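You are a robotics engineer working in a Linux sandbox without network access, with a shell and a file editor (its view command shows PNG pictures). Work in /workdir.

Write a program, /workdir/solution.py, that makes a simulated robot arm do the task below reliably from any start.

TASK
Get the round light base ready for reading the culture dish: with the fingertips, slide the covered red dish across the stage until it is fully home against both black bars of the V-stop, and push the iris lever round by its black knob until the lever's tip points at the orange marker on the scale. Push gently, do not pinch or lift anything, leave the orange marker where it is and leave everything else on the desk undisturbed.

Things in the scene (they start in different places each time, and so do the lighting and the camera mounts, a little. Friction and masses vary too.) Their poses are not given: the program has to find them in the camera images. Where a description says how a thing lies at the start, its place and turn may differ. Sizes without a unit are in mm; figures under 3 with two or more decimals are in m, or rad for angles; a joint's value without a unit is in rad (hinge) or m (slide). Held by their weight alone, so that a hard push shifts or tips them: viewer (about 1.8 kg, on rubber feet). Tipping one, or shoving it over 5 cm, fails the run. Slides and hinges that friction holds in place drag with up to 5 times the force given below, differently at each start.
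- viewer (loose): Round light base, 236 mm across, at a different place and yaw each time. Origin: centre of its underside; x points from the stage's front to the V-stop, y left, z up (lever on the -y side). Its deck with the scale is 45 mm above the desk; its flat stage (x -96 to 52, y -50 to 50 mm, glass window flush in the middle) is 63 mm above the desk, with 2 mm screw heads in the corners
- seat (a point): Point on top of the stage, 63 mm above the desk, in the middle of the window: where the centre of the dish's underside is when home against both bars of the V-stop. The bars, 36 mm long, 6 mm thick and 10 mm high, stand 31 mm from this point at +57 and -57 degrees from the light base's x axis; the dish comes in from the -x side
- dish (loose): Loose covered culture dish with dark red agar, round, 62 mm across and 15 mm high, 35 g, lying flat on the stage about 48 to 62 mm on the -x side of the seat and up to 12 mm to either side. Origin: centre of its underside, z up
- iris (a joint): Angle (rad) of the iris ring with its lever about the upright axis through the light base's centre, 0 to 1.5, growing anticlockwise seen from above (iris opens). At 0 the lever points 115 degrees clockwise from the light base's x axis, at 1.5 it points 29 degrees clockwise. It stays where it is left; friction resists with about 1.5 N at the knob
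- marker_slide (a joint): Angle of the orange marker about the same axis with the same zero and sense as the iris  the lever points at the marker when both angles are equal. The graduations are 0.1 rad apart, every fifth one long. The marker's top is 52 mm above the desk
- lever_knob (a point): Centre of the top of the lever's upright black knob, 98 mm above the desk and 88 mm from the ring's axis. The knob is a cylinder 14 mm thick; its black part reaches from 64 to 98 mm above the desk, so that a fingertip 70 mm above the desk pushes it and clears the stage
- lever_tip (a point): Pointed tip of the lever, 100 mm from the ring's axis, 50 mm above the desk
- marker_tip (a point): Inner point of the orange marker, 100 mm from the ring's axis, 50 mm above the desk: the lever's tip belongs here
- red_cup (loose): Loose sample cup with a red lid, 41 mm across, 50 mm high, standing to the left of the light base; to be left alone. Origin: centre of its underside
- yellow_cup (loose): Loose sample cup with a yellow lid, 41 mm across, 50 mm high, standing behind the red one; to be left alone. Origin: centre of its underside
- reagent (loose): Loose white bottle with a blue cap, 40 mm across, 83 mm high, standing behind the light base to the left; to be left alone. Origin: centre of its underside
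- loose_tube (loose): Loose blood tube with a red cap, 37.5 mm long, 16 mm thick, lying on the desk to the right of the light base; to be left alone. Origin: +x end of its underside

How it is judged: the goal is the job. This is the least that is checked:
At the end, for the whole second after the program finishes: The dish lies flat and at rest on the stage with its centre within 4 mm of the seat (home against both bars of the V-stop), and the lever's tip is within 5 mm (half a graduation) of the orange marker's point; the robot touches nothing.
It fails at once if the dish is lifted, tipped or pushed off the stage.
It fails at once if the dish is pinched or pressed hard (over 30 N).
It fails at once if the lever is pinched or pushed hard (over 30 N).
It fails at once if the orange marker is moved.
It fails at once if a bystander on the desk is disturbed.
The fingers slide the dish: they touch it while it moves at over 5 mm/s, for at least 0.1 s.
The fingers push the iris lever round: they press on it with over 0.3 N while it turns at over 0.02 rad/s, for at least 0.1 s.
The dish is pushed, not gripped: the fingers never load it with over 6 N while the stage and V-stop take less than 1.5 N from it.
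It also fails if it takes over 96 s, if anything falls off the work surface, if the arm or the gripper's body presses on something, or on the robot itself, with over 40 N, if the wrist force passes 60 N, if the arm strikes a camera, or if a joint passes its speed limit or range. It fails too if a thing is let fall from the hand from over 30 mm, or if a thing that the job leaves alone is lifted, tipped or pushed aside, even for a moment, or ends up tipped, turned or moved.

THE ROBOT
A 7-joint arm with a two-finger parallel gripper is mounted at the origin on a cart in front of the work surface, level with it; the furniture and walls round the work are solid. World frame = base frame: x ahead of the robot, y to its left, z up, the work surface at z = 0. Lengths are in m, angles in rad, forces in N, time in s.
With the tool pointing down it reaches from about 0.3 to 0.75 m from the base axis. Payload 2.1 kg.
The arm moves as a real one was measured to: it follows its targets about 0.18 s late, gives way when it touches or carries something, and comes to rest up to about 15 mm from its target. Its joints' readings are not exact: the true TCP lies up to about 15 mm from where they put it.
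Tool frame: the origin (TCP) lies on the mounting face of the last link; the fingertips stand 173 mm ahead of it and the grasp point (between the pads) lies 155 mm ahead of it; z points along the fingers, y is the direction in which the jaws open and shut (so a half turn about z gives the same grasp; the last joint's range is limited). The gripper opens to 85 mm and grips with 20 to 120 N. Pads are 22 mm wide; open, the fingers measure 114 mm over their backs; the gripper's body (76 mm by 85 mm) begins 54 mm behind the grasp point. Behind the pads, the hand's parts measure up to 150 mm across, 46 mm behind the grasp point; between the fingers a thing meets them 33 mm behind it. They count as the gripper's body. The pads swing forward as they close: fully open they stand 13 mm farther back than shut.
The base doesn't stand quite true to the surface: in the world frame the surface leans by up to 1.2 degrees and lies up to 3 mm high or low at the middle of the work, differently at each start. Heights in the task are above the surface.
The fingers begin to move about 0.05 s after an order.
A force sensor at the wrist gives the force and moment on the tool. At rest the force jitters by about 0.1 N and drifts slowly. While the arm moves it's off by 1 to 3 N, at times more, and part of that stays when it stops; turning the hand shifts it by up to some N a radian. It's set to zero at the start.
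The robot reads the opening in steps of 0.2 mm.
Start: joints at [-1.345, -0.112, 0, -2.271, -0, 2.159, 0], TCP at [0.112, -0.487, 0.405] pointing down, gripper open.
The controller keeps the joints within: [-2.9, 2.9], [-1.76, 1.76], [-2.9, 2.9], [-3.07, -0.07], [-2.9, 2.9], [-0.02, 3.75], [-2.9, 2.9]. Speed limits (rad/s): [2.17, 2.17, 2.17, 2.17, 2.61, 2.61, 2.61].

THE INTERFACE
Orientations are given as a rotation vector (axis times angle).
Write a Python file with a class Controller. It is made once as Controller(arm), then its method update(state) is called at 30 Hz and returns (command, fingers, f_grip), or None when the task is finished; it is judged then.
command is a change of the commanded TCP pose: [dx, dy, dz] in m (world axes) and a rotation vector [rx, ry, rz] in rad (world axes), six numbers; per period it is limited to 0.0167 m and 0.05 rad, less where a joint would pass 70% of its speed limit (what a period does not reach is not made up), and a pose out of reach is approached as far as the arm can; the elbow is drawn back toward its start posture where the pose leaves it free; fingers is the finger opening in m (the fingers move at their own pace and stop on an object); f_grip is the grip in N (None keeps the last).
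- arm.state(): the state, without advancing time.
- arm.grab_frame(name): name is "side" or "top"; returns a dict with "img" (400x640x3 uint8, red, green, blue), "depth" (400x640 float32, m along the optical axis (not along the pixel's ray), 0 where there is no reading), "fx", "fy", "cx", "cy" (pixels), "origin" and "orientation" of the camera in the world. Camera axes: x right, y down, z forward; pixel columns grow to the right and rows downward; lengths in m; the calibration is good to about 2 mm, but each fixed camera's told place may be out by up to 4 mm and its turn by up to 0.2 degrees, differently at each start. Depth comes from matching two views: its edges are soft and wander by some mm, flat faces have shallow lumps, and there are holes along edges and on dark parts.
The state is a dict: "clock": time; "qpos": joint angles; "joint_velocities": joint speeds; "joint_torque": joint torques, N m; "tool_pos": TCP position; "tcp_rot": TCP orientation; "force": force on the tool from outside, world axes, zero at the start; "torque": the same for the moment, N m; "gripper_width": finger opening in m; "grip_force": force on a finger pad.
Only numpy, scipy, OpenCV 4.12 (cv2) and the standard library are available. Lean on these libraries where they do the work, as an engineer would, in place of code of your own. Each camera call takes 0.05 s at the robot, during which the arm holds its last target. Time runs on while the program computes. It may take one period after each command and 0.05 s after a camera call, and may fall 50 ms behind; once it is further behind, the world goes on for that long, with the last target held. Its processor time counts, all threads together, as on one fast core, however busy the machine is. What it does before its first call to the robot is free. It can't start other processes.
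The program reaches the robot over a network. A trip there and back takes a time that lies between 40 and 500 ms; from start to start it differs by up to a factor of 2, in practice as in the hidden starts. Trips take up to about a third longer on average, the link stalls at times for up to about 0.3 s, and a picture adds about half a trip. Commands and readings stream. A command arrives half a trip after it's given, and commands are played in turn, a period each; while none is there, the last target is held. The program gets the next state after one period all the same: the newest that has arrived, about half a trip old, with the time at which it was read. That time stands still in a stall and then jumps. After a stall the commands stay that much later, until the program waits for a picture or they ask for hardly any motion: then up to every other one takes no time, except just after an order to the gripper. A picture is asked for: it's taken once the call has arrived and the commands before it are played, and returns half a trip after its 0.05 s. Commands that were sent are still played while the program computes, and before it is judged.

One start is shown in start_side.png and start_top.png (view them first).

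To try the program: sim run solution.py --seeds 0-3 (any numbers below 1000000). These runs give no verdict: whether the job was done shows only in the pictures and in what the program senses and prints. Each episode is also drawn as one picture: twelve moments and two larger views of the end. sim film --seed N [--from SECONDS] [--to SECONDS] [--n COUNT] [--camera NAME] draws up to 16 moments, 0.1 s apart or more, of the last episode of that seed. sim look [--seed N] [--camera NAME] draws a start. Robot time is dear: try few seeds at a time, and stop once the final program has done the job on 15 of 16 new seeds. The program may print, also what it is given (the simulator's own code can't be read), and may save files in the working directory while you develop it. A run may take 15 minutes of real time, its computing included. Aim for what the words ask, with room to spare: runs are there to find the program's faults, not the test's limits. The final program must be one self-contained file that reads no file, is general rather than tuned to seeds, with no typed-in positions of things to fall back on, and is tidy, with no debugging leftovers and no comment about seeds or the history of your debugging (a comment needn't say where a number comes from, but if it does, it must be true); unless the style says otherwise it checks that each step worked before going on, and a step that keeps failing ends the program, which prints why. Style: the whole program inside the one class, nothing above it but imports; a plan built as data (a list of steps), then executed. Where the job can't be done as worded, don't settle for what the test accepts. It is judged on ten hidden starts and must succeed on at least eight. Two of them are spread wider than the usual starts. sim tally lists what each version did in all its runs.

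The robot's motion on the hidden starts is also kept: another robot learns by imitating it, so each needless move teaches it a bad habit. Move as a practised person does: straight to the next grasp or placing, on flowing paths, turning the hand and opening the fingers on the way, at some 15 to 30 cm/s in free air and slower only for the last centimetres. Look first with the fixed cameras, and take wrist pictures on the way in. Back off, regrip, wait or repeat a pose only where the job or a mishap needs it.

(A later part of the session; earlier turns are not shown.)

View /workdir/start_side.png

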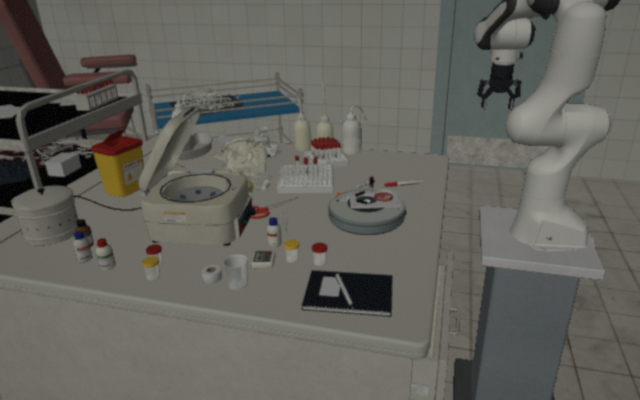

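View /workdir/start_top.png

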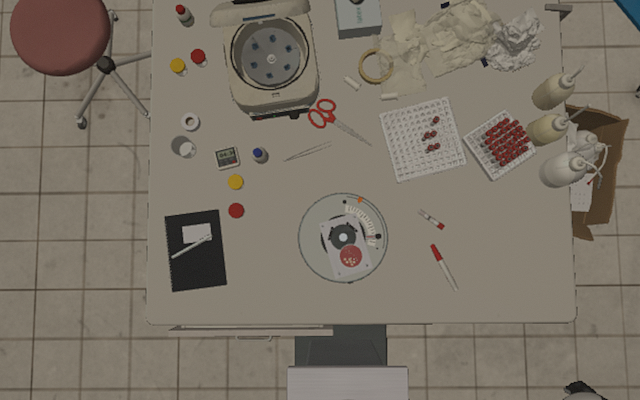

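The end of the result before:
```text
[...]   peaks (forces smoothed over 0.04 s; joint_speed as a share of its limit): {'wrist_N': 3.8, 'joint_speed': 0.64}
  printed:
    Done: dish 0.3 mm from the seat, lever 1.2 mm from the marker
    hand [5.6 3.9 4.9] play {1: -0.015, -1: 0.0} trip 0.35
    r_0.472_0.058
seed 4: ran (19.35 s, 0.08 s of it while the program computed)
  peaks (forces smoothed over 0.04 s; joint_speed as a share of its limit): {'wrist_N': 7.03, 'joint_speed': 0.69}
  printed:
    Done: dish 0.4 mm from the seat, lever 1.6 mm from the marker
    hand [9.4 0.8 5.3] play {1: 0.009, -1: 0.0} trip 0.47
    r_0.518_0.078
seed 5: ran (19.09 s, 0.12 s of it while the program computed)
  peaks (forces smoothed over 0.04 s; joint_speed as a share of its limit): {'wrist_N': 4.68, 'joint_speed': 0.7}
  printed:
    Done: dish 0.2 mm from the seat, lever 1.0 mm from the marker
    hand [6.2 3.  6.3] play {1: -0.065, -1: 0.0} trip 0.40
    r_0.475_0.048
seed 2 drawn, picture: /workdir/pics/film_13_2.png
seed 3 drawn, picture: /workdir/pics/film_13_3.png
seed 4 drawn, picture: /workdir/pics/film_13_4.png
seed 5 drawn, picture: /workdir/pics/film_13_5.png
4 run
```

```bash
cd /workdir; python3 an.py 6 r_0.480_0.047 r_0.472_0.058 r_0.518_0.078 r_0.475_0.048 > t.txt; head -c 29000 t.txt
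```

View /workdir/a.png

```text
r_0.480_0.047 o [543.4   1.6  -0.3] yaw -16.5 dish [-53.3   5.2] 0.17850000000000002 1.1954999999999998 [np.float64(0.24), np.float64(0.3), np.float64(0.37), np.float64(0.4), np.float64(0.4)]
 4.28 reach_dish [-114.2   10.4   91.9] [-148.2  -32.   118.4] [0. 0. 0.] [0.2 0.9 0.8]
 5.17 slide_dish [-117.9    7.    88.6] [-120.7    6.8   91.3] [6.4 4.  0.5] [ 0.   0.2 -0.1]
 5.37 slide_dish [-111.2    8.1   82.7] [-120.6    6.5   91.4] [6.4 3.9 0.5] [-0.2  0.1 -0. ]
 5.55 slide_dish [-103.8    8.7   77.6] [-120.5    6.4   91.4] [6.4 4.  0.5] [-0.1 -0.   0.1]
 5.69 slide_dish [-95.7   9.   73.6] [-119.8    5.8   91.5] [6.3 4.2 0.4] [-0.1  0.1  0.2]
 5.97 slide_dish [-87.3   8.5  70.6] [-112.9    6.3   86.8] [5.7 4.6 0. ] [-0.7  0.3  0.1]
 6.17 slide_dish [-78.3   7.7  70.5] [-105.6    7.1   80.7] [ 5.5  4.9 -0.3] [-0.   0.5  0.2]
 6.38 slide_dish [-69.4   6.8  70.5] [-97.6   8.   76. ] [ 5.5  5.1 -0.5] [-0.3  0.1 -0.4]
 6.56 slide_dish [-60.4   5.9  70.5] [-90.9   8.5  73. ] [ 5.5  5.1 -0.7] [ 0.4 -0.  -0.4]
 6.73 slide_dish [-51.5   5.   70.5] [-83.1   8.7  71.8] [ 5.5  4.9 -1. ] [ 0.4  0.4 -0.5]
 6.97 slide_dish [-42.5   4.1  70.5] [-71.7   8.9  71.5] [ 5.4  4.4 -1.2] [-0.3 -0.4  0.1]
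 7.18 slide_dish [-35.4   3.5  70.5] [-62.    9.   71.2] [ 5.3  3.7 -1.3] [-0.3 -0.   0.5]
 7.37 slide_dish [-31.7   3.1  70.5] [-54.2   8.8  70.6] [ 5.3  2.9 -1.2] [-0.6  0.5  0.2]
 7.58 slide_dish [-29.4   2.9  70.5] [-44.9   8.2  70.1] [ 5.3  2.1 -1. ] [0.3 0.1 0.5]
 7.78 slide_dish [-27.6   2.7  70.5] [-37.5   7.2  69.6] [ 5.3  1.4 -0.8] [-0.5  0.6 -0.2]
 7.92 slide_dish [-26.    2.5  70.5] [-33.6   6.3  69.3] [ 5.2  1.  -0.6] [-0.1 -0.2  0.2]
 8.17 slide_dish [-24.5   2.4  70.5] [-30.1   4.8  69.1] [ 5.1  0.7 -0.2] [ 0.  -0.2  0.1]
 8.38 slide_dish [-22.9   2.2  70.5] [-29.2   4.2  69.1] [5.1 0.6 0. ] [-1.3  0.4  0.6]
 8.56 slide_dish [-21.3   2.1  70.5] [-29.2   4.1  69.1] [5.2 0.6 0.2] [-1.7  0.8  0.4]
 8.75 push_lever [ 28.4 349.5  71.1] [ 29.4 342.7  69.1] [6.4 4.  0.5] [-2.4  1.2  0.5]
 8.96 push_lever [ 52.5 343.2  75.7] [ 29.3 342.7  69.1] [6.4 4.  0.5] [-3.2  1.6  0.9]
 9.17 push_lever [  62.6 -187.3   80.7] [ 29.3 342.7  69.1] [6.4 4.  0.5] [-4.   1.5  1.3]
 9.37 push_lever [  68.4 -171.8   83.2] [ 29.5 341.9  69. ] [6.4 4.  0.5] [-2.6 -0.3  1.7]
 9.51 push_lever [  74.9 -158.6   85.1] [ 30.7 336.4  68.8] [6.4 4.  0.5] [ 0.6 -1.1 -0. ]
 9.75 push_lever [  83.6 -144.3   86.5] [ 41.9 338.4  70. ] [6.4 4.  0.5] [ 0.9  0.4 -0.1]
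 9.97 push_lever [  89.1 -124.6   83.7] [  49.7 -181.1   74.6] [4.1 5.7 2.1] [ 0.6 -1.   1. ]
10.16 push_lever [  88.3 -111.8   81. ] [  57.3 -164.7   77.4] [0.3 6.7 3.7] [-0.2  0.1  0.5]
10.38 push_lever [  88.3 -102.6   81. ] [  65.6 -155.3   79.2] [-1.3  6.6  4.5] [-0.7  0.1  0.1]
10.58 push_lever [ 88.3 -93.8  81. ] [  75.7 -145.7   80.2] [-1.3  6.6  4.5] [ 0.   0.1 -0.1]
10.78 push_lever [ 88.3 -85.1  81. ] [  80.4 -130.3   84.4] [-1.1  6.1  4.4] [ 0.2 -0.2  0.2]
10.98 push_lever [ 88.3 -76.3  81. ] [  78.2 -121.    86.7] [-1.   4.2  2.8] [0.  0.3 0.1]
11.12 push_lever [ 88.3 -67.6  81. ] [  75.9 -115.5   86.9] [-1.2  1.2  1. ] [-0.6  0.3  0.6]
11.34 push_lever [ 88.3 -58.8  81. ] [  72.9 -104.8   86.9] [-2.1 -1.7  0.1] [-0.5  0.1 -0.3]
11.58 push_lever [ 88.3 -50.1  81. ] [ 73.1 -89.9  86.6] [-3.3 -3.5 -0.5] [-0.1  0.3 -0.7]
11.78 push_lever [ 88.3 -41.3  81. ] [ 73.8 -80.   85.5] [-4.5 -4.  -0.5] [-1.4  2.1  1.6]
11.93 push_lever [ 88.3 -32.6  81. ] [ 74.2 -72.4  85. ] [-4.5 -5.3 -0.9] [-1.5  3.   1.1]
12.17 push_lever [ 88.3 -23.8  81. ] [ 74.5 -60.7  84. ] [-4.1 -7.4 -1.7] [-1.5  3.9 -0.4]
12.38 push_lever [ 88.3 -15.1  81. ] [ 74.4 -51.4  83.4] [-3.9 -9.9 -2.3] [-2.7  3.2  0.6]
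12.51 push_lever [88.3 -6.8 81. ] [ 74.4 -45.8  82.9] [ -3.7 -12.   -2.7] [-1.8  2.6  0.3]
12.78 push_lever [88.3 -6.1 81. ] [ 74.3 -32.7  82.1] [ -3.8 -12.6  -2.7] [-3.2  4.8  0.5]
12.90 push_lever [88.3 -6.1 81. ] [ 74.1 -26.5  81.7] [ -3.8 -12.6  -2.7] [-4.4  4.3  0.3]
13.87 set_lever  [78.5 -5.2 81.2] [73.7 -6.4 80.6] [  4.3 -23.4  -3. ] [-5.3  4.8  0.7]
14.08 set_lever  [82.6 -3.8 81.1] [73.7 -6.3 80.6] [  4.2 -23.4  -3. ] [-5.6  4.8  0.7]
14.26 set_lever  [86.7 -2.4 81. ] [73.7 -6.1 80.6] [  4.1 -23.5  -3. ] [-5.7  5.   0.6]
14.49 set_lever  [88.3 -2.  81. ] [74.  -6.2 80.4] [  4.1 -23.6  -3. ] [-6.7  6.2  1.6]
14.67 set_lever  [88.3 -2.  81. ] [74.1 -5.2 80.3] [  4.  -23.7  -2.9] [-7.6  7.5  2.1]
14.89 withdraw   [88.1 -2.3 81. ] [74.2 -2.7 80.2] [  3.9 -24.4  -2.9] [-8.9  8.   2.4]
15.00 withdraw   [ 83.3 -14.9  82.4] [74.1 -1.9 80.2] [  3.9 -24.4  -2.9] [-9.   7.8  2.4]
15.29 withdraw   [ 83.3 -30.6 103.5] [74.1 -1.  80.2] [  3.9 -24.4  -2.9] [-9.3  7.7  2.4]
15.43 withdraw   [104.3 -34.5 144.7] [75.2 -0.8 80.2] [  3.9 -24.4  -2.9] [-6.6  7.9  1.5]
15.69 withdraw   [144.4 -39.5 162.3] [78.5 -4.4 79.9] [  3.9 -24.4  -2.9] [-2.9  4.3  0.4]
15.85 withdraw   [168.3 -41.3 165.6] [ 99.3 -13.6  86.5] [  3.9 -24.4  -2.9] [-0.9 -0.2 -0.7]
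16.04 withdraw   [173.2 -41.7 165.8] [117.8 -14.8 116. ] [  3.9 -24.4  -2.9] [ 0.4 -0.   0.7]
16.29            [  35.5 -169.5  165.8] [  59.6 -140.6  145.5] [  3.9 -24.4  -2.9] [0.3 0.6 0.8]
r_0.472_0.058 o [552.9  64.2  -3.1] yaw 3.5 dish [-60.6  -1.5] 0.3795 0.8669999999999999 [np.float64(0.21), np.float64(0.26), np.float64(0.32), np.float64(0.34), np.float64(0.35)]
 4.22 reach_dish [-123.5   -6.5   89.2] [-159.9  -30.8  110.1] [0. 0. 0.] [ 1.5  0.1 -0.3]
 4.99 slide_dish [-127.9   -7.1   86.4] [-130.9   -7.6   88.6] [7.4 1.5 0.6] [-1.   0.1 -0.7]
 5.19 slide_dish [-120.5   -5.2   81.6] [-130.9   -7.7   88.7] [7.4 1.4 0.5] [-0.4  0.  -0.6]
 5.37 slide_dish [-112.6   -3.7   77.5] [-130.8   -7.9   88.7] [7.4 1.4 0.5] [-0.4  0.  -0.6]
 5.58 slide_dish [-104.4   -2.8   73.9] [-127.7   -7.5   88.1] [7.1 1.6 0.2] [-0.2 -0.1 -0.2]
 5.78 slide_dish [-96.   -2.4  70.9] [-120.8   -5.5   84.2] [ 6.7  1.6 -0.3] [-0.3 -0.5 -0.5]
 5.92 slide_dish [-87.   -2.2  70.4] [-115.6   -4.4   81. ] [ 6.6  1.6 -0.6] [-1.3  0.2 -0.8]
 6.19 slide_dish [-78.   -1.9  70.4] [-104.7   -2.7   75.3] [ 6.6  1.6 -0.8] [-0.1 -0.3 -0.1]
 6.39 slide_dish [-69.   -1.7  70.4] [-96.7  -2.   72.3] [ 6.4  1.5 -0.8] [-0.4  0.2 -0.9]
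 6.53 slide_dish [-60.   -1.5  70.4] [-89.9  -1.6  71.4] [ 6.5  1.4 -1.1] [-0.9  0.1 -0.1]
 6.78 slide_dish [-51.   -1.3  70.5] [-78.5  -0.8  71. ] [ 6.6  1.1 -1.2] [-0.2 -0.1 -0.7]
 6.97 slide_dish [-42.   -1.   70.5] [-69.3  -0.2  71. ] [ 6.7  0.8 -1.3] [-0.4  0.  -0.3]
 7.19 slide_dish [-35.2  -0.9  70.5] [-58.9   0.3  70.4] [ 6.8  0.4 -1.2] [-0.5 -0.3 -0.5]
 7.32 slide_dish [-31.7  -0.8  70.5] [-53.2   0.4  70.1] [ 6.9  0.1 -1.1] [-1.  -0.2 -0.6]
 7.59 slide_dish [-29.4  -0.7  70.5] [-40.7   0.5  70. ] [ 6.7 -0.1 -0.9] [-0.4 -0.3 -0.3]
 7.75 slide_dish [-27.6  -0.7  70.5] [-34.8   0.4  69.7] [ 6.8 -0.4 -0.8] [-0.6 -0.1 -0.6]
 7.97 slide_dish [-26.   -0.6  70.5] [-30.4  -0.1  69.2] [ 6.8 -0.5 -0.4] [-0.6 -0.2 -0.1]
 8.18 slide_dish [-24.4  -0.6  70.5] [-29.7  -0.3  69.2] [ 6.8 -0.5 -0.1] [-2.  -0.4  0.2]
 8.38 push_lever [  31.7 -163.    71.2] [  29.6 -168.    69.2] [7.4 1.6 0.6] [-2.9 -0.   0.8]
 8.58 push_lever [  53.6 -166.    77.3] [  29.6 -167.9   69.2] [7.4 1.6 0.6] [-3.4  0.4  0.5]
 8.72 push_lever [  57.5 -140.3   81.5] [  29.5 -167.9   69.2] [7.4 1.6 0.6] [-4.   0.7  0.6]
 8.97 push_lever [  63.6 -124.    83.6] [  29.8 -168.1   69. ] [7.4 1.6 0.6] [-0.3 -0.1  0.3]
 9.16 push_lever [  71.7 -110.9   85.3] [  34.9 -162.9   68.8] [7.5 1.4 1.3] [ 0.4  0.3 -0.6]
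 9.40 push_lever [ 84.5 -97.4  86.8] [  42.1 -129.2   73.8] [6.2 5.  1.5] [-0.7 -0.4  0.1]
 9.59 push_lever [ 89.4 -79.7  83.2] [  52.8 -109.8   76.6] [0.9 4.2 4. ] [-0.9 -0.5  0.3]
 9.76 push_lever [ 88.3 -66.4  81. ] [ 62.6 -98.1  78.9] [-1.9  3.6  5.4] [-0.2 -0.1  0.2]
 9.99 push_lever [ 88.3 -57.   81. ] [ 73.2 -94.2  82.9] [-2.2  3.4  5.7] [-0.7 -0.3 -1.3]
10.16 push_lever [ 88.3 -48.2  81. ] [ 76.9 -89.6  84.9] [-2.2  3.4  5.7] [-0.2 -0.  -0.8]
10.39 push_lever [ 88.3 -39.5  81. ] [ 83.5 -78.6  84.4] [-1.9  2.9  5.1] [-0.4  0.5 -0.9]
10.57 push_lever [ 88.2 -30.8  81. ] [ 83.1 -69.1  84.9] [-2.2  2.6  3.6] [-0.5  0.  -0.9]
10.78 push_lever [ 88.3 -22.   81. ] [ 80.8 -58.8  85. ] [-2.8  1.5  2.6] [-1.   0.4 -1. ]
10.97 push_lever [ 88.3 -13.3  81. ] [ 80.2 -48.9  84.8] [-3.4  0.1  2. ] [ 0.1 -0.1 -0.6]
11.16 push_lever [88.3 -6.2 81. ] [ 80.9 -40.5  83.8] [-3.5 -0.7  1.8] [-2.3  0.7  0.5]
11.39 push_lever [88.3 -6.1 81. ] [ 82.2 -31.1  83.1] [-3.4 -0.8  1.8] [-2.2  0.4 -0.1]
11.58 set_lever  [ 86.5 -12.7  82.2] [ 83.8 -22.9  82.3] [ 3.6 -0.9  0.5] [-2.4  0.6  0.2]
12.38 set_lever  [86.9 -8.3 81.8] [ 85.8 -12.8  81.3] [ 3.6 -0.9  0.6] [-1.8  0.   0.1]
12.58 set_lever  [87.5 -3.9 81.4] [ 85.8 -12.8  81.3] [ 3.6 -0.9  0.6] [-1.7 -0.   0.1]
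12.76 set_lever  [88.3  0.1 81. ] [ 85.8 -12.3  81.3] [ 3.5 -0.9  0.6] [-2.2 -0.2  0.3]
12.95 set_lever  [88.3  0.1 81. ] [85.9 -9.9 81.4] [ 3.6 -0.8  0.5] [-1.4  0.1 -0.2]
13.14 set_lever  [88.3  0.1 81. ] [86.1 -5.7 81.4] [ 3.5 -0.9  0.3] [-2.1  0.3  0.1]
13.37 set_lever  [88.3  0.1 81. ] [86.9 -1.3 81. ] [ 3.5 -1.   0. ] [-1.7 -0.1  0.3]
13.54 withdraw   [88.7 -9.8 82.4] [87.6 -0.3 80.7] [ 3.5 -1.   0. ] [-2.1  0.1 -0.2]
13.73 withdraw   [ 96.8 -25.8  99.5] [88.   0.3 80.6] [ 3.5 -1.   0. ] [-1.9 -0.1  0.2]
13.96 withdraw   [113.9 -31.2 139.5] [88.7  0.8 80.4] [ 3.5 -1.   0. ] [-1.8  0.3  0.1]
14.16 withdraw   [152.1 -39.3 157.9] [92.3 -2.  80.1] [ 3.5 -1.   0. ] [-0.3  0.6 -0.2]
14.34 withdraw   [175.4 -42.5 161.1] [99.6 -9.7 86.8] [ 3.5 -1.   0. ] [-0.4 -0.2 -2.5]
14.57 withdraw   [180.  -43.1 161.2] [122.9 -15.6 127.9] [ 3.5 -1.   0. ] [ 0.4 -1.3  0.4]
14.74            [ -24.9 -178.3  161.2] [  10.5 -144.3  151.6] [ 3.5 -1.   0. ] [-1.   1.   1.1]
r_0.518_0.078 o [488.3 155.8   2.9] yaw -17.0 dish [-53.4  -2.8] 0.44549999999999995 1.1265 [np.float64(0.31), np.float64(0.36), np.float64(0.45), np.float64(0.46), np.float64(0.47)]
 5.90 slide_dish [-116.9  -14.5   84.8] [-121.   -16.8   87.7] [1.7 7.9 0.8] [ 0.7 -0.   0.2]
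 6.09 slide_dish [-110.1  -10.8   80.3] [-121.3  -16.5   87.7] [1.9 7.7 0.8] [ 0.8  0.3 -0.2]
 6.34 slide_dish [-102.5   -7.8   76.4] [-121.2  -16.5   87.7] [2.1 7.5 0.8] [ 0.8  0.1 -0.1]
 6.54 slide_dish [-94.6  -5.3  73. ] [-118.6  -17.3   88.1] [1.8 7.7 0.7] [1.  0.2 0.2]
 6.74 slide_dish [-86.1  -4.5  70.5] [-113.9  -14.8   85.3] [1.  8.3 0.2] [0.4 0.5 0.2]
 6.94 slide_dish [-77.1  -4.   70.4] [-108.4  -11.1   81.3] [ 1.   8.5 -0.1] [0.7 0.7 0.5]
 7.14 slide_dish [-68.1  -3.6  70.4] [-99.5  -9.3  77.9] [ 0.9  8.7 -0.4] [ 1.   0.2 -0.2]
 7.33 slide_dish [-59.1  -3.1  70.4] [-91.4  -7.7  74.6] [ 0.6  9.5 -0.9] [1.3 0.6 0.4]
 7.53 slide_dish [-50.2  -2.6  70.5] [-84.8  -5.3  72. ] [ 0.7  9.7 -1.1] [0.6 0.3 0. ]
 7.74 slide_dish [-41.2  -2.2  70.5] [-76.3  -3.   71.8] [ 1.   9.1 -1.2] [0.8 0.1 0.2]
 7.92 slide_dish [-34.7  -1.8  70.5] [-68.6  -1.2  71.8] [ 1.   8.2 -1.4] [0.3 0.8 0. ]
 8.13 slide_dish [-31.4  -1.6  70.5] [-59.8   1.   71.3] [ 0.9  7.3 -1.5] [ 0.6  0.  -0.3]
 8.25 slide_dish [-29.2  -1.5  70.5] [-54.6   2.1  71. ] [ 0.7  6.4 -1.5] [0.7 0.4 0.8]
 8.54 slide_dish [-27.5  -1.4  70.5] [-42.2   3.2  70.3] [ 0.9  5.5 -1.4] [ 0.2  0.1 -0.1]
 8.70 slide_dish [-25.9  -1.4  70.5] [-37.8   3.1  69.6] [ 1.1  4.8 -1. ] [0.8 0.1 0.1]
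 8.95 slide_dish [-24.3  -1.3  70.5] [-34.    2.5  69. ] [ 1.1  4.3 -0.6] [0.8 0.2 0.4]
 9.10 slide_dish [-22.7  -1.2  70.5] [-32.4   1.8  68.9] [ 1.3  4.  -0.3] [0.6 0.  0.8]
 9.30 slide_dish [-21.1  -1.1  70.5] [-30.4   0.6  69. ] [ 1.5  4.  -0.1] [ 0.3 -0.1  0.2]
 9.52 slide_dish [-19.5  -1.   70.5] [-29.   -0.   68.9] [1.7 4.1 0.1] [-0.9 -0.2  2. ]
 9.74 push_lever [  25.8 -182.7   70.5] [  28.9 -192.    68.9] [1.7 7.9 0.8] [-2.5 -0.6  3.2]
 9.94 push_lever [  50.4 -190.9   74.7] [ 28.8 360.9  68.9] [1.7 7.9 0.8] [-3.6 -0.5  3.9]
10.15 push_lever [  61.3 -168.    80.5] [ 28.7 360.8  69. ] [1.7 7.9 0.8] [-4.7 -0.7  4.2]
10.32 push_lever [  67.3 -151.1   83.2] [ 28.8 360.5  68.9] [1.7 7.9 0.8] [-3.6 -1.4  3.8]
10.53 push_lever [  74.5 -136.8   85.1] [ 32.3 350.2  68.5] [1.7 7.9 0.8] [ 1.2 -0.5 -0.3]
10.74 push_lever [  85.4 -120.9   86.8] [ 48.3 344.6  68.9] [1.7 7.9 0.8] [ 0.5  0.1 -0.7]
10.93 push_lever [  89.7 -101.1   84. ] [  51.7 -183.8   73.6] [1.8 7.8 1.3] [ 0.6  0.1 -0.6]
11.12 push_lever [ 88.2 -87.1  81.2] [  56.8 -157.6   77. ] [-0.7  8.7  2.5] [-0.2 -0.4  0.7]
11.35 push_lever [ 88.3 -76.8  81. ] [  65.3 -136.9   79.4] [-2.7  8.8  3.6] [-0.6  0.2 -0.7]
11.53 push_lever [ 88.3 -68.   81. ] [  74.9 -117.5   80.3] [-2.7  8.8  3.6] [-0.1 -0.1 -0.7]
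11.75 push_lever [ 88.3 -59.2  81. ] [ 81.8 -99.7  82. ] [-2.7  8.8  3.6] [ 0.3  0.7 -0.6]
11.95 push_lever [ 88.3 -50.4  81. ] [ 85.1 -85.8  84.9] [-2.7  7.9  2.4] [ 0.3 -0.5  0.8]
12.12 push_lever [ 88.3 -41.7  81. ] [ 86.3 -81.4  85.2] [-2.6  7.6  1. ] [ 0.5  0.3 -0.3]
12.25 push_lever [ 88.3 -32.9  81. ] [ 87.8 -77.5  84.9] [-2.5  7.9  0.4] [ 0.4  0.9 -0.5]
12.54 push_lever [ 88.3 -24.1  81. ] [ 89.4 -64.8  85.6] [-2.5  8.8  0.2] [ 0.6 -0.2 -0.2]
12.70 push_lever [ 88.3 -15.4  81. ] [ 86.9 -58.4  86.4] [-2.7  9.1 -0.5] [-0.8 -0.9  1.2]
12.95 push_lever [88.3 -6.9 81. ] [ 83.5 -51.4  83.5] [-2.5  7.9 -0.4] [-1.1 -0.8  0.9]
13.13 push_lever [88.3 -6.1 81. ] [ 81.5 -44.   82.1] [-2.1  7.3 -0.4] [-0.8 -0.4 -0.1]
13.32 push_lever [88.3 -6.1 81. ] [ 79.4 -35.1  81.2] [-2.1  7.3 -0.4] [-1.8 -0.8  1.5]
14.28 set_lever  [ 80.5 -11.5  80.7] [ 79.2 -15.2  80.5] [ 9.9  3.2 -0. ] [-0.7  0.1  1.1]
14.51 set_lever  [82.5 -7.3 80.8] [ 79.2 -15.2  80.5] [ 9.9  3.2 -0. ] [-0.6 -0.2  1.1]
14.73 set_lever  [84.6 -3.4 80.9] [ 79.2 -15.1  80.5] [ 9.9  3.2 -0. ] [-0.8  0.1  0.7]
14.93 set_lever  [86.9  0.4 81. ] [ 79.3 -13.4  80.4] [ 9.9  3.1 -0. ] [-0.9  0.5  0.8]
15.12 set_lever  [88.3  2.4 81. ] [ 79.3 -10.   80.4] [9.9 2.6 0. ] [-1.4  1.4  0.5]
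15.31 set_lever  [88.3  2.4 81. ] [79.3 -6.1 80.4] [9.9 1.8 0.1] [-1.7  1.9  0.6]
15.53 set_lever  [88.3  2.4 81. ] [79.2 -1.3 80.4] [9.9 0.4 0.2] [-2.5  2.   0.6]
15.72 withdraw   [87.9  1.3 81. ] [79.2  1.9 80.2] [ 9.9 -0.6  0.2] [-3.1  2.5  1.5]
15.91 withdraw   [ 84.5 -15.2  83. ] [79.2  2.7 80.3] [ 9.9 -0.6  0.2] [-3.3  2.8  1.2]
16.09 withdraw   [ 90.3 -26.7 110.1] [79.2  2.8 80.3] [ 9.9 -0.6  0.2] [-3.4  2.8  0.9]
16.25 withdraw   [121.2 -32.6 146.5] [79.2  2.8 80.2] [ 9.9 -0.6  0.2] [-4.1  2.6  0.8]
16.52 withdraw   [158.6 -36.8 157.5] [79.1  2.4 80. ] [ 9.9 -0.6  0.2] [-0.8  4.   1.7]
16.73 withdraw   [177.7 -38.2 158.7] [82.6 -5.3 83.2] [ 9.9 -0.6  0.2] [ 0.5  0.2 -1.4]
16.92 withdraw   [179.7 -38.3 158.7] [88.7 -8.  98.6] [ 9.9 -0.6  0.2] [1.6 0.2 0.7]
r_0.475_0.048 o [522.6  15.6  -1.5] yaw -9.0 dish [-60.7  -2.9] 0.08249999999999999 1.4070000000000003 [np.float64(0.31), np.float64(0.34), np.float64(0.39), np.float64(0.43), np.float64(0.4)]
 5.03 slide_dish [-129.   -13.    86.9] [-129.8  -13.4   87.4] [6.6 3.8 0.3] [-0.2 -0.1 -0. ]
 5.25 slide_dish [-122.1   -9.9   82.3] [-129.9  -12.8   87.4] [6.6 3.6 0.2] [-0.1 -0.2  0.2]
 5.42 slide_dish [-114.4   -7.5   78.2] [-129.9  -12.9   87.5] [6.6 3.5 0.2] [ 0.2 -0.3  0.1]
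 5.63 slide_dish [-106.4   -5.8   74.6] [-129.2  -13.2   87.7] [6.6 3.5 0.2] [-0.3 -1.1 -0.1]
 5.83 slide_dish [-98.   -4.6  71.5] [-124.4  -11.5   86. ] [ 6.2  3.7 -0.3] [-0.4 -0.9  0.7]
 6.05 slide_dish [-89.2  -4.2  70.5] [-116.5   -8.8   81.4] [ 6.   3.8 -0.8] [ 0.7 -0.8 -0.2]
 6.22 slide_dish [-80.2  -3.8  70.5] [-109.4   -7.    77.7] [ 6.  4. -1.] [-0.3 -0.6 -0.1]
 6.45 slide_dish [-71.2  -3.4  70.5] [-100.4   -5.1   73.7] [ 6.   4.  -1.2] [ 0.  -0.5 -0.5]
 6.64 slide_dish [-62.2  -3.   70.5] [-92.4  -4.   71.6] [ 6.   3.9 -1.4] [ 0.3 -0.4  0.1]
 6.85 slide_dish [-53.2  -2.5  70.5] [-82.4  -2.9  71.2] [ 5.9  3.6 -1.5] [ 0.2 -0.1 -0.8]
 7.03 slide_dish [-44.2  -2.1  70.5] [-73.6  -1.9  71.1] [ 5.9  3.3 -1.6] [ 0.3 -0.8 -0.4]
 7.17 slide_dish [-36.4  -1.7  70.5] [-66.8  -1.2  70.9] [ 6.   2.9 -1.6] [-1.  -0.5  0.4]
 7.45 slide_dish [-32.4  -1.5  70.5] [-53.9  -0.2  70.2] [ 6.1  2.4 -1.5] [-0.4 -1.1  0. ]
 7.63 slide_dish [-29.9  -1.4  70.5] [-46.3   0.3  69.7] [ 6.1  1.9 -1.3] [-0.3 -0.7 -0.1]
 7.83 slide_dish [-28.   -1.3  70.5] [-38.6   0.5  69.6] [ 6.1  1.5 -1.1] [-0.1 -0.6 -0.5]
 8.04 slide_dish [-26.4  -1.3  70.5] [-32.4   0.6  69.2] [ 6.1  1.1 -0.8] [ 0.1 -0.1  0.1]
 8.24 slide_dish [-24.8  -1.2  70.5] [-29.6   0.2  69.1] [ 6.2  0.8 -0.4] [-0.4 -0.6 -0.1]
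 8.43 slide_dish [-23.2  -1.1  70.5] [-29.2   0.   69.1] [ 6.2  0.6 -0.1] [-1.1 -0.3 -0.1]
 8.64 slide_dish [-21.6  -1.   70.5] [-29.2   0.   69.1] [6.2 0.6 0.1] [-2.   0.1  0.8]
 8.85 push_lever [  28.3 -210.4   71.2] [  29.1 -216.6   69. ] [6.6 3.8 0.3] [-2.9 -0.1  1.4]
 9.03 push_lever [  51.2 -215.2   75.4] [  29.  -216.5   69. ] [6.6 3.8 0.3] [-3.7  0.3  1.5]
 9.26 push_lever [  61.3 -202.8   79.7] [  29.  -216.6   69. ] [6.6 3.8 0.3] [-4.2  0.4  2. ]
 9.46 push_lever [  66.5 -192.8   82. ] [ 29.1 335.4  69. ] [6.6 3.8 0.3] [-3.  -1.7  2.6]
 9.65 push_lever [  71.7 -184.5   83.8] [ 34.5 331.4  67.4] [6.6 3.8 0.3] [ 0.8 -0.5  0.3]
 9.85 push_lever [  77.5 -177.    85.3] [  42.8 -215.8   69.9] [6.6 3.7 0.6] [ 0.4 -0.5  0.6]
10.05 push_lever [  84.6 -168.5   86.6] [  49.4 -200.7   73.6] [5.  4.7 1.9] [-0.6 -0.5  0.9]
10.25 push_lever [  89.2 -151.9   83.8] [  55.9 -190.2   75.9] [2.1 5.4 3.2] [-0.3 -1.4 -0.6]
10.45 push_lever [  88.3 -139.    81. ] [  61.1 -183.8   77.7] [0.3 5.1 4. ] [-0.9  0.7 -0.1]
10.62 push_lever [  88.3 -129.9   81. ] [  66.3 -174.2   79.7] [-1.1  4.9  4.4] [ 0.2  0.1 -0.5]
10.83 push_lever [  88.3 -121.1   81. ] [  75.5 -164.8   81.7] [-1.9  5.2  4.7] [-0.7 -0.1 -0.3]
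11.06 push_lever [  88.3 -112.3   81. ] [  77.5 -158.9   82.6] [-2.4  5.2  5.1] [0.3 0.2 0. ]
11.25 push_lever [  88.3 -103.6   81. ] [  76.6 -150.3   84.7] [-3.6  1.8  4.3] [-0.2  0.2 -0. ]
11.45 push_lever [ 88.3 -94.8  81. ] [  77.8 -143.    85.4] [-3.2 -1.6  2.4] [-0.7 -0.2  0.1]
11.64 push_lever [ 88.3 -86.1  81. ] [  80.  -137.5   85.2] [-1.6 -4.1  1.3] [-0.4 -0.1  0.4]
11.86 push_lever [ 88.3 -77.3  81. ] [  81.7 -128.1   86.3] [ 0.3 -5.   0.5] [-0.4 -1.1  0.1]
12.06 push_lever [ 88.3 -68.6  81. ] [  84.1 -117.2   86.9] [ 1.4 -4.5 -0.1] [-0.   0.4 -0.4]
12.25 push_lever [ 88.3 -59.8  81. ] [  84.7 -109.4   86.2] [ 2.  -4.3 -0.8] [-1.5  0.6  0.5]
12.44 push_lever [ 88.2 -51.1  81. ] [ 84.6 -99.6  85.6] [ 3.2 -5.6 -1.6] [-2.   0.3  0.1]
12.64 push_lever [ 88.3 -42.3  81. ] [ 84.3 -88.4  84.9] [ 3.7 -7.  -2.3] [-1.4 -1.  -0.3]
12.84 push_lever [ 88.3 -33.5  81. ] [ 84.1 -77.5  84.4] [ 3.9 -8.  -2.7] [-2.1 -0.2  0.1]
13.05 push_lever [ 88.3 -24.8  81. ] [ 84.  -66.3  84. ] [ 3.8 -8.4 -3.1] [-2.5  0.2 -0.3]
13.21 push_lever [ 88.3 -16.   81. ] [ 84.  -58.1  83.6] [ 4.1 -8.6 -3.4] [-2.5  0.2 -0.9]
13.45 push_lever [88.3 -7.3 81. ] [ 84.3 -46.4  82.9] [ 4.3 -9.3 -3.7] [-2.1  0.6 -0. ]
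13.66 push_lever [88.3 -6.1 81. ] [ 84.7 -36.7  82.5] [ 4.6 -9.7 -3.8] [-2.6 -0.4 -0.4]
13.85 push_lever [88.3 -6.1 81. ] [ 85.  -27.8  82.2] [ 4.6 -9.7 -3.8] [-2.9 -0.5  0.1]
14.69 set_lever  [88.3 -8.4 81.2] [ 90.3 -11.3  81.6] [ 8.3 -5.7 -4.2] [-1.9 -1.2 -0.4]
14.94 set_lever  [88.3 -4.1 81. ] [ 90.3 -11.3  81.6] [ 8.3 -5.7 -4.2] [-2.2 -1.1 -0.3]
15.14 set_lever  [88.3 -4.  81. ] [ 90.3 -11.1  81.7] [ 8.3 -5.7 -4.2] [-2.1 -1.3 -0.5]
15.26 set_lever  [88.3 -4.  81. ] [ 90.2 -10.5  81.7] [ 8.4 -5.7 -4.2] [-2.7 -1.2 -0.5]
15.56 set_lever  [88.3 -4.  81. ] [89.9 -5.2 81.6] [ 8.4 -5.8 -4.3] [-2.4 -1.1 -0.3]
15.75 withdraw   [ 89.1 -13.7  82.3] [89.8 -4.  81.6] [ 8.4 -5.8 -4.3] [-2.4 -1.2 -0.1]
15.92 withdraw   [ 95.9 -32.1  99. ] [89.8 -4.  81.6] [ 8.4 -5.8 -4.3] [-2.4 -1.2 -0. ]
16.12 withdraw   [109.  -45.5 137.9] [89.8 -4.  81.6] [ 8.4 -5.8 -4.3] [-2.3 -0.9  0.2]
16.33 withdraw   [143.4 -63.9 156.4] [93.4 -6.8 83.3] [ 8.4 -5.8 -4.3] [ 0.1 -0.3 -0.4]
16.48 withdraw   [168.3 -71.6 160.5] [101.2 -16.1  86.8] [ 8.4 -5.8 -4.3] [ 0.8 -1.1 -0.7]
16.75 withdraw   [175.8 -73.4 160.9] [119.4 -29.2 110.9] [ 8.4 -5.8 -4.3] [ 0.2 -1.1  0.7]
16.96 withdraw   [175.8 -73.4 160.9] [142.8 -46.6 133.8] [ 8.4 -5.8 -4.3] [ 0.1 -0.8  0.9]
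```

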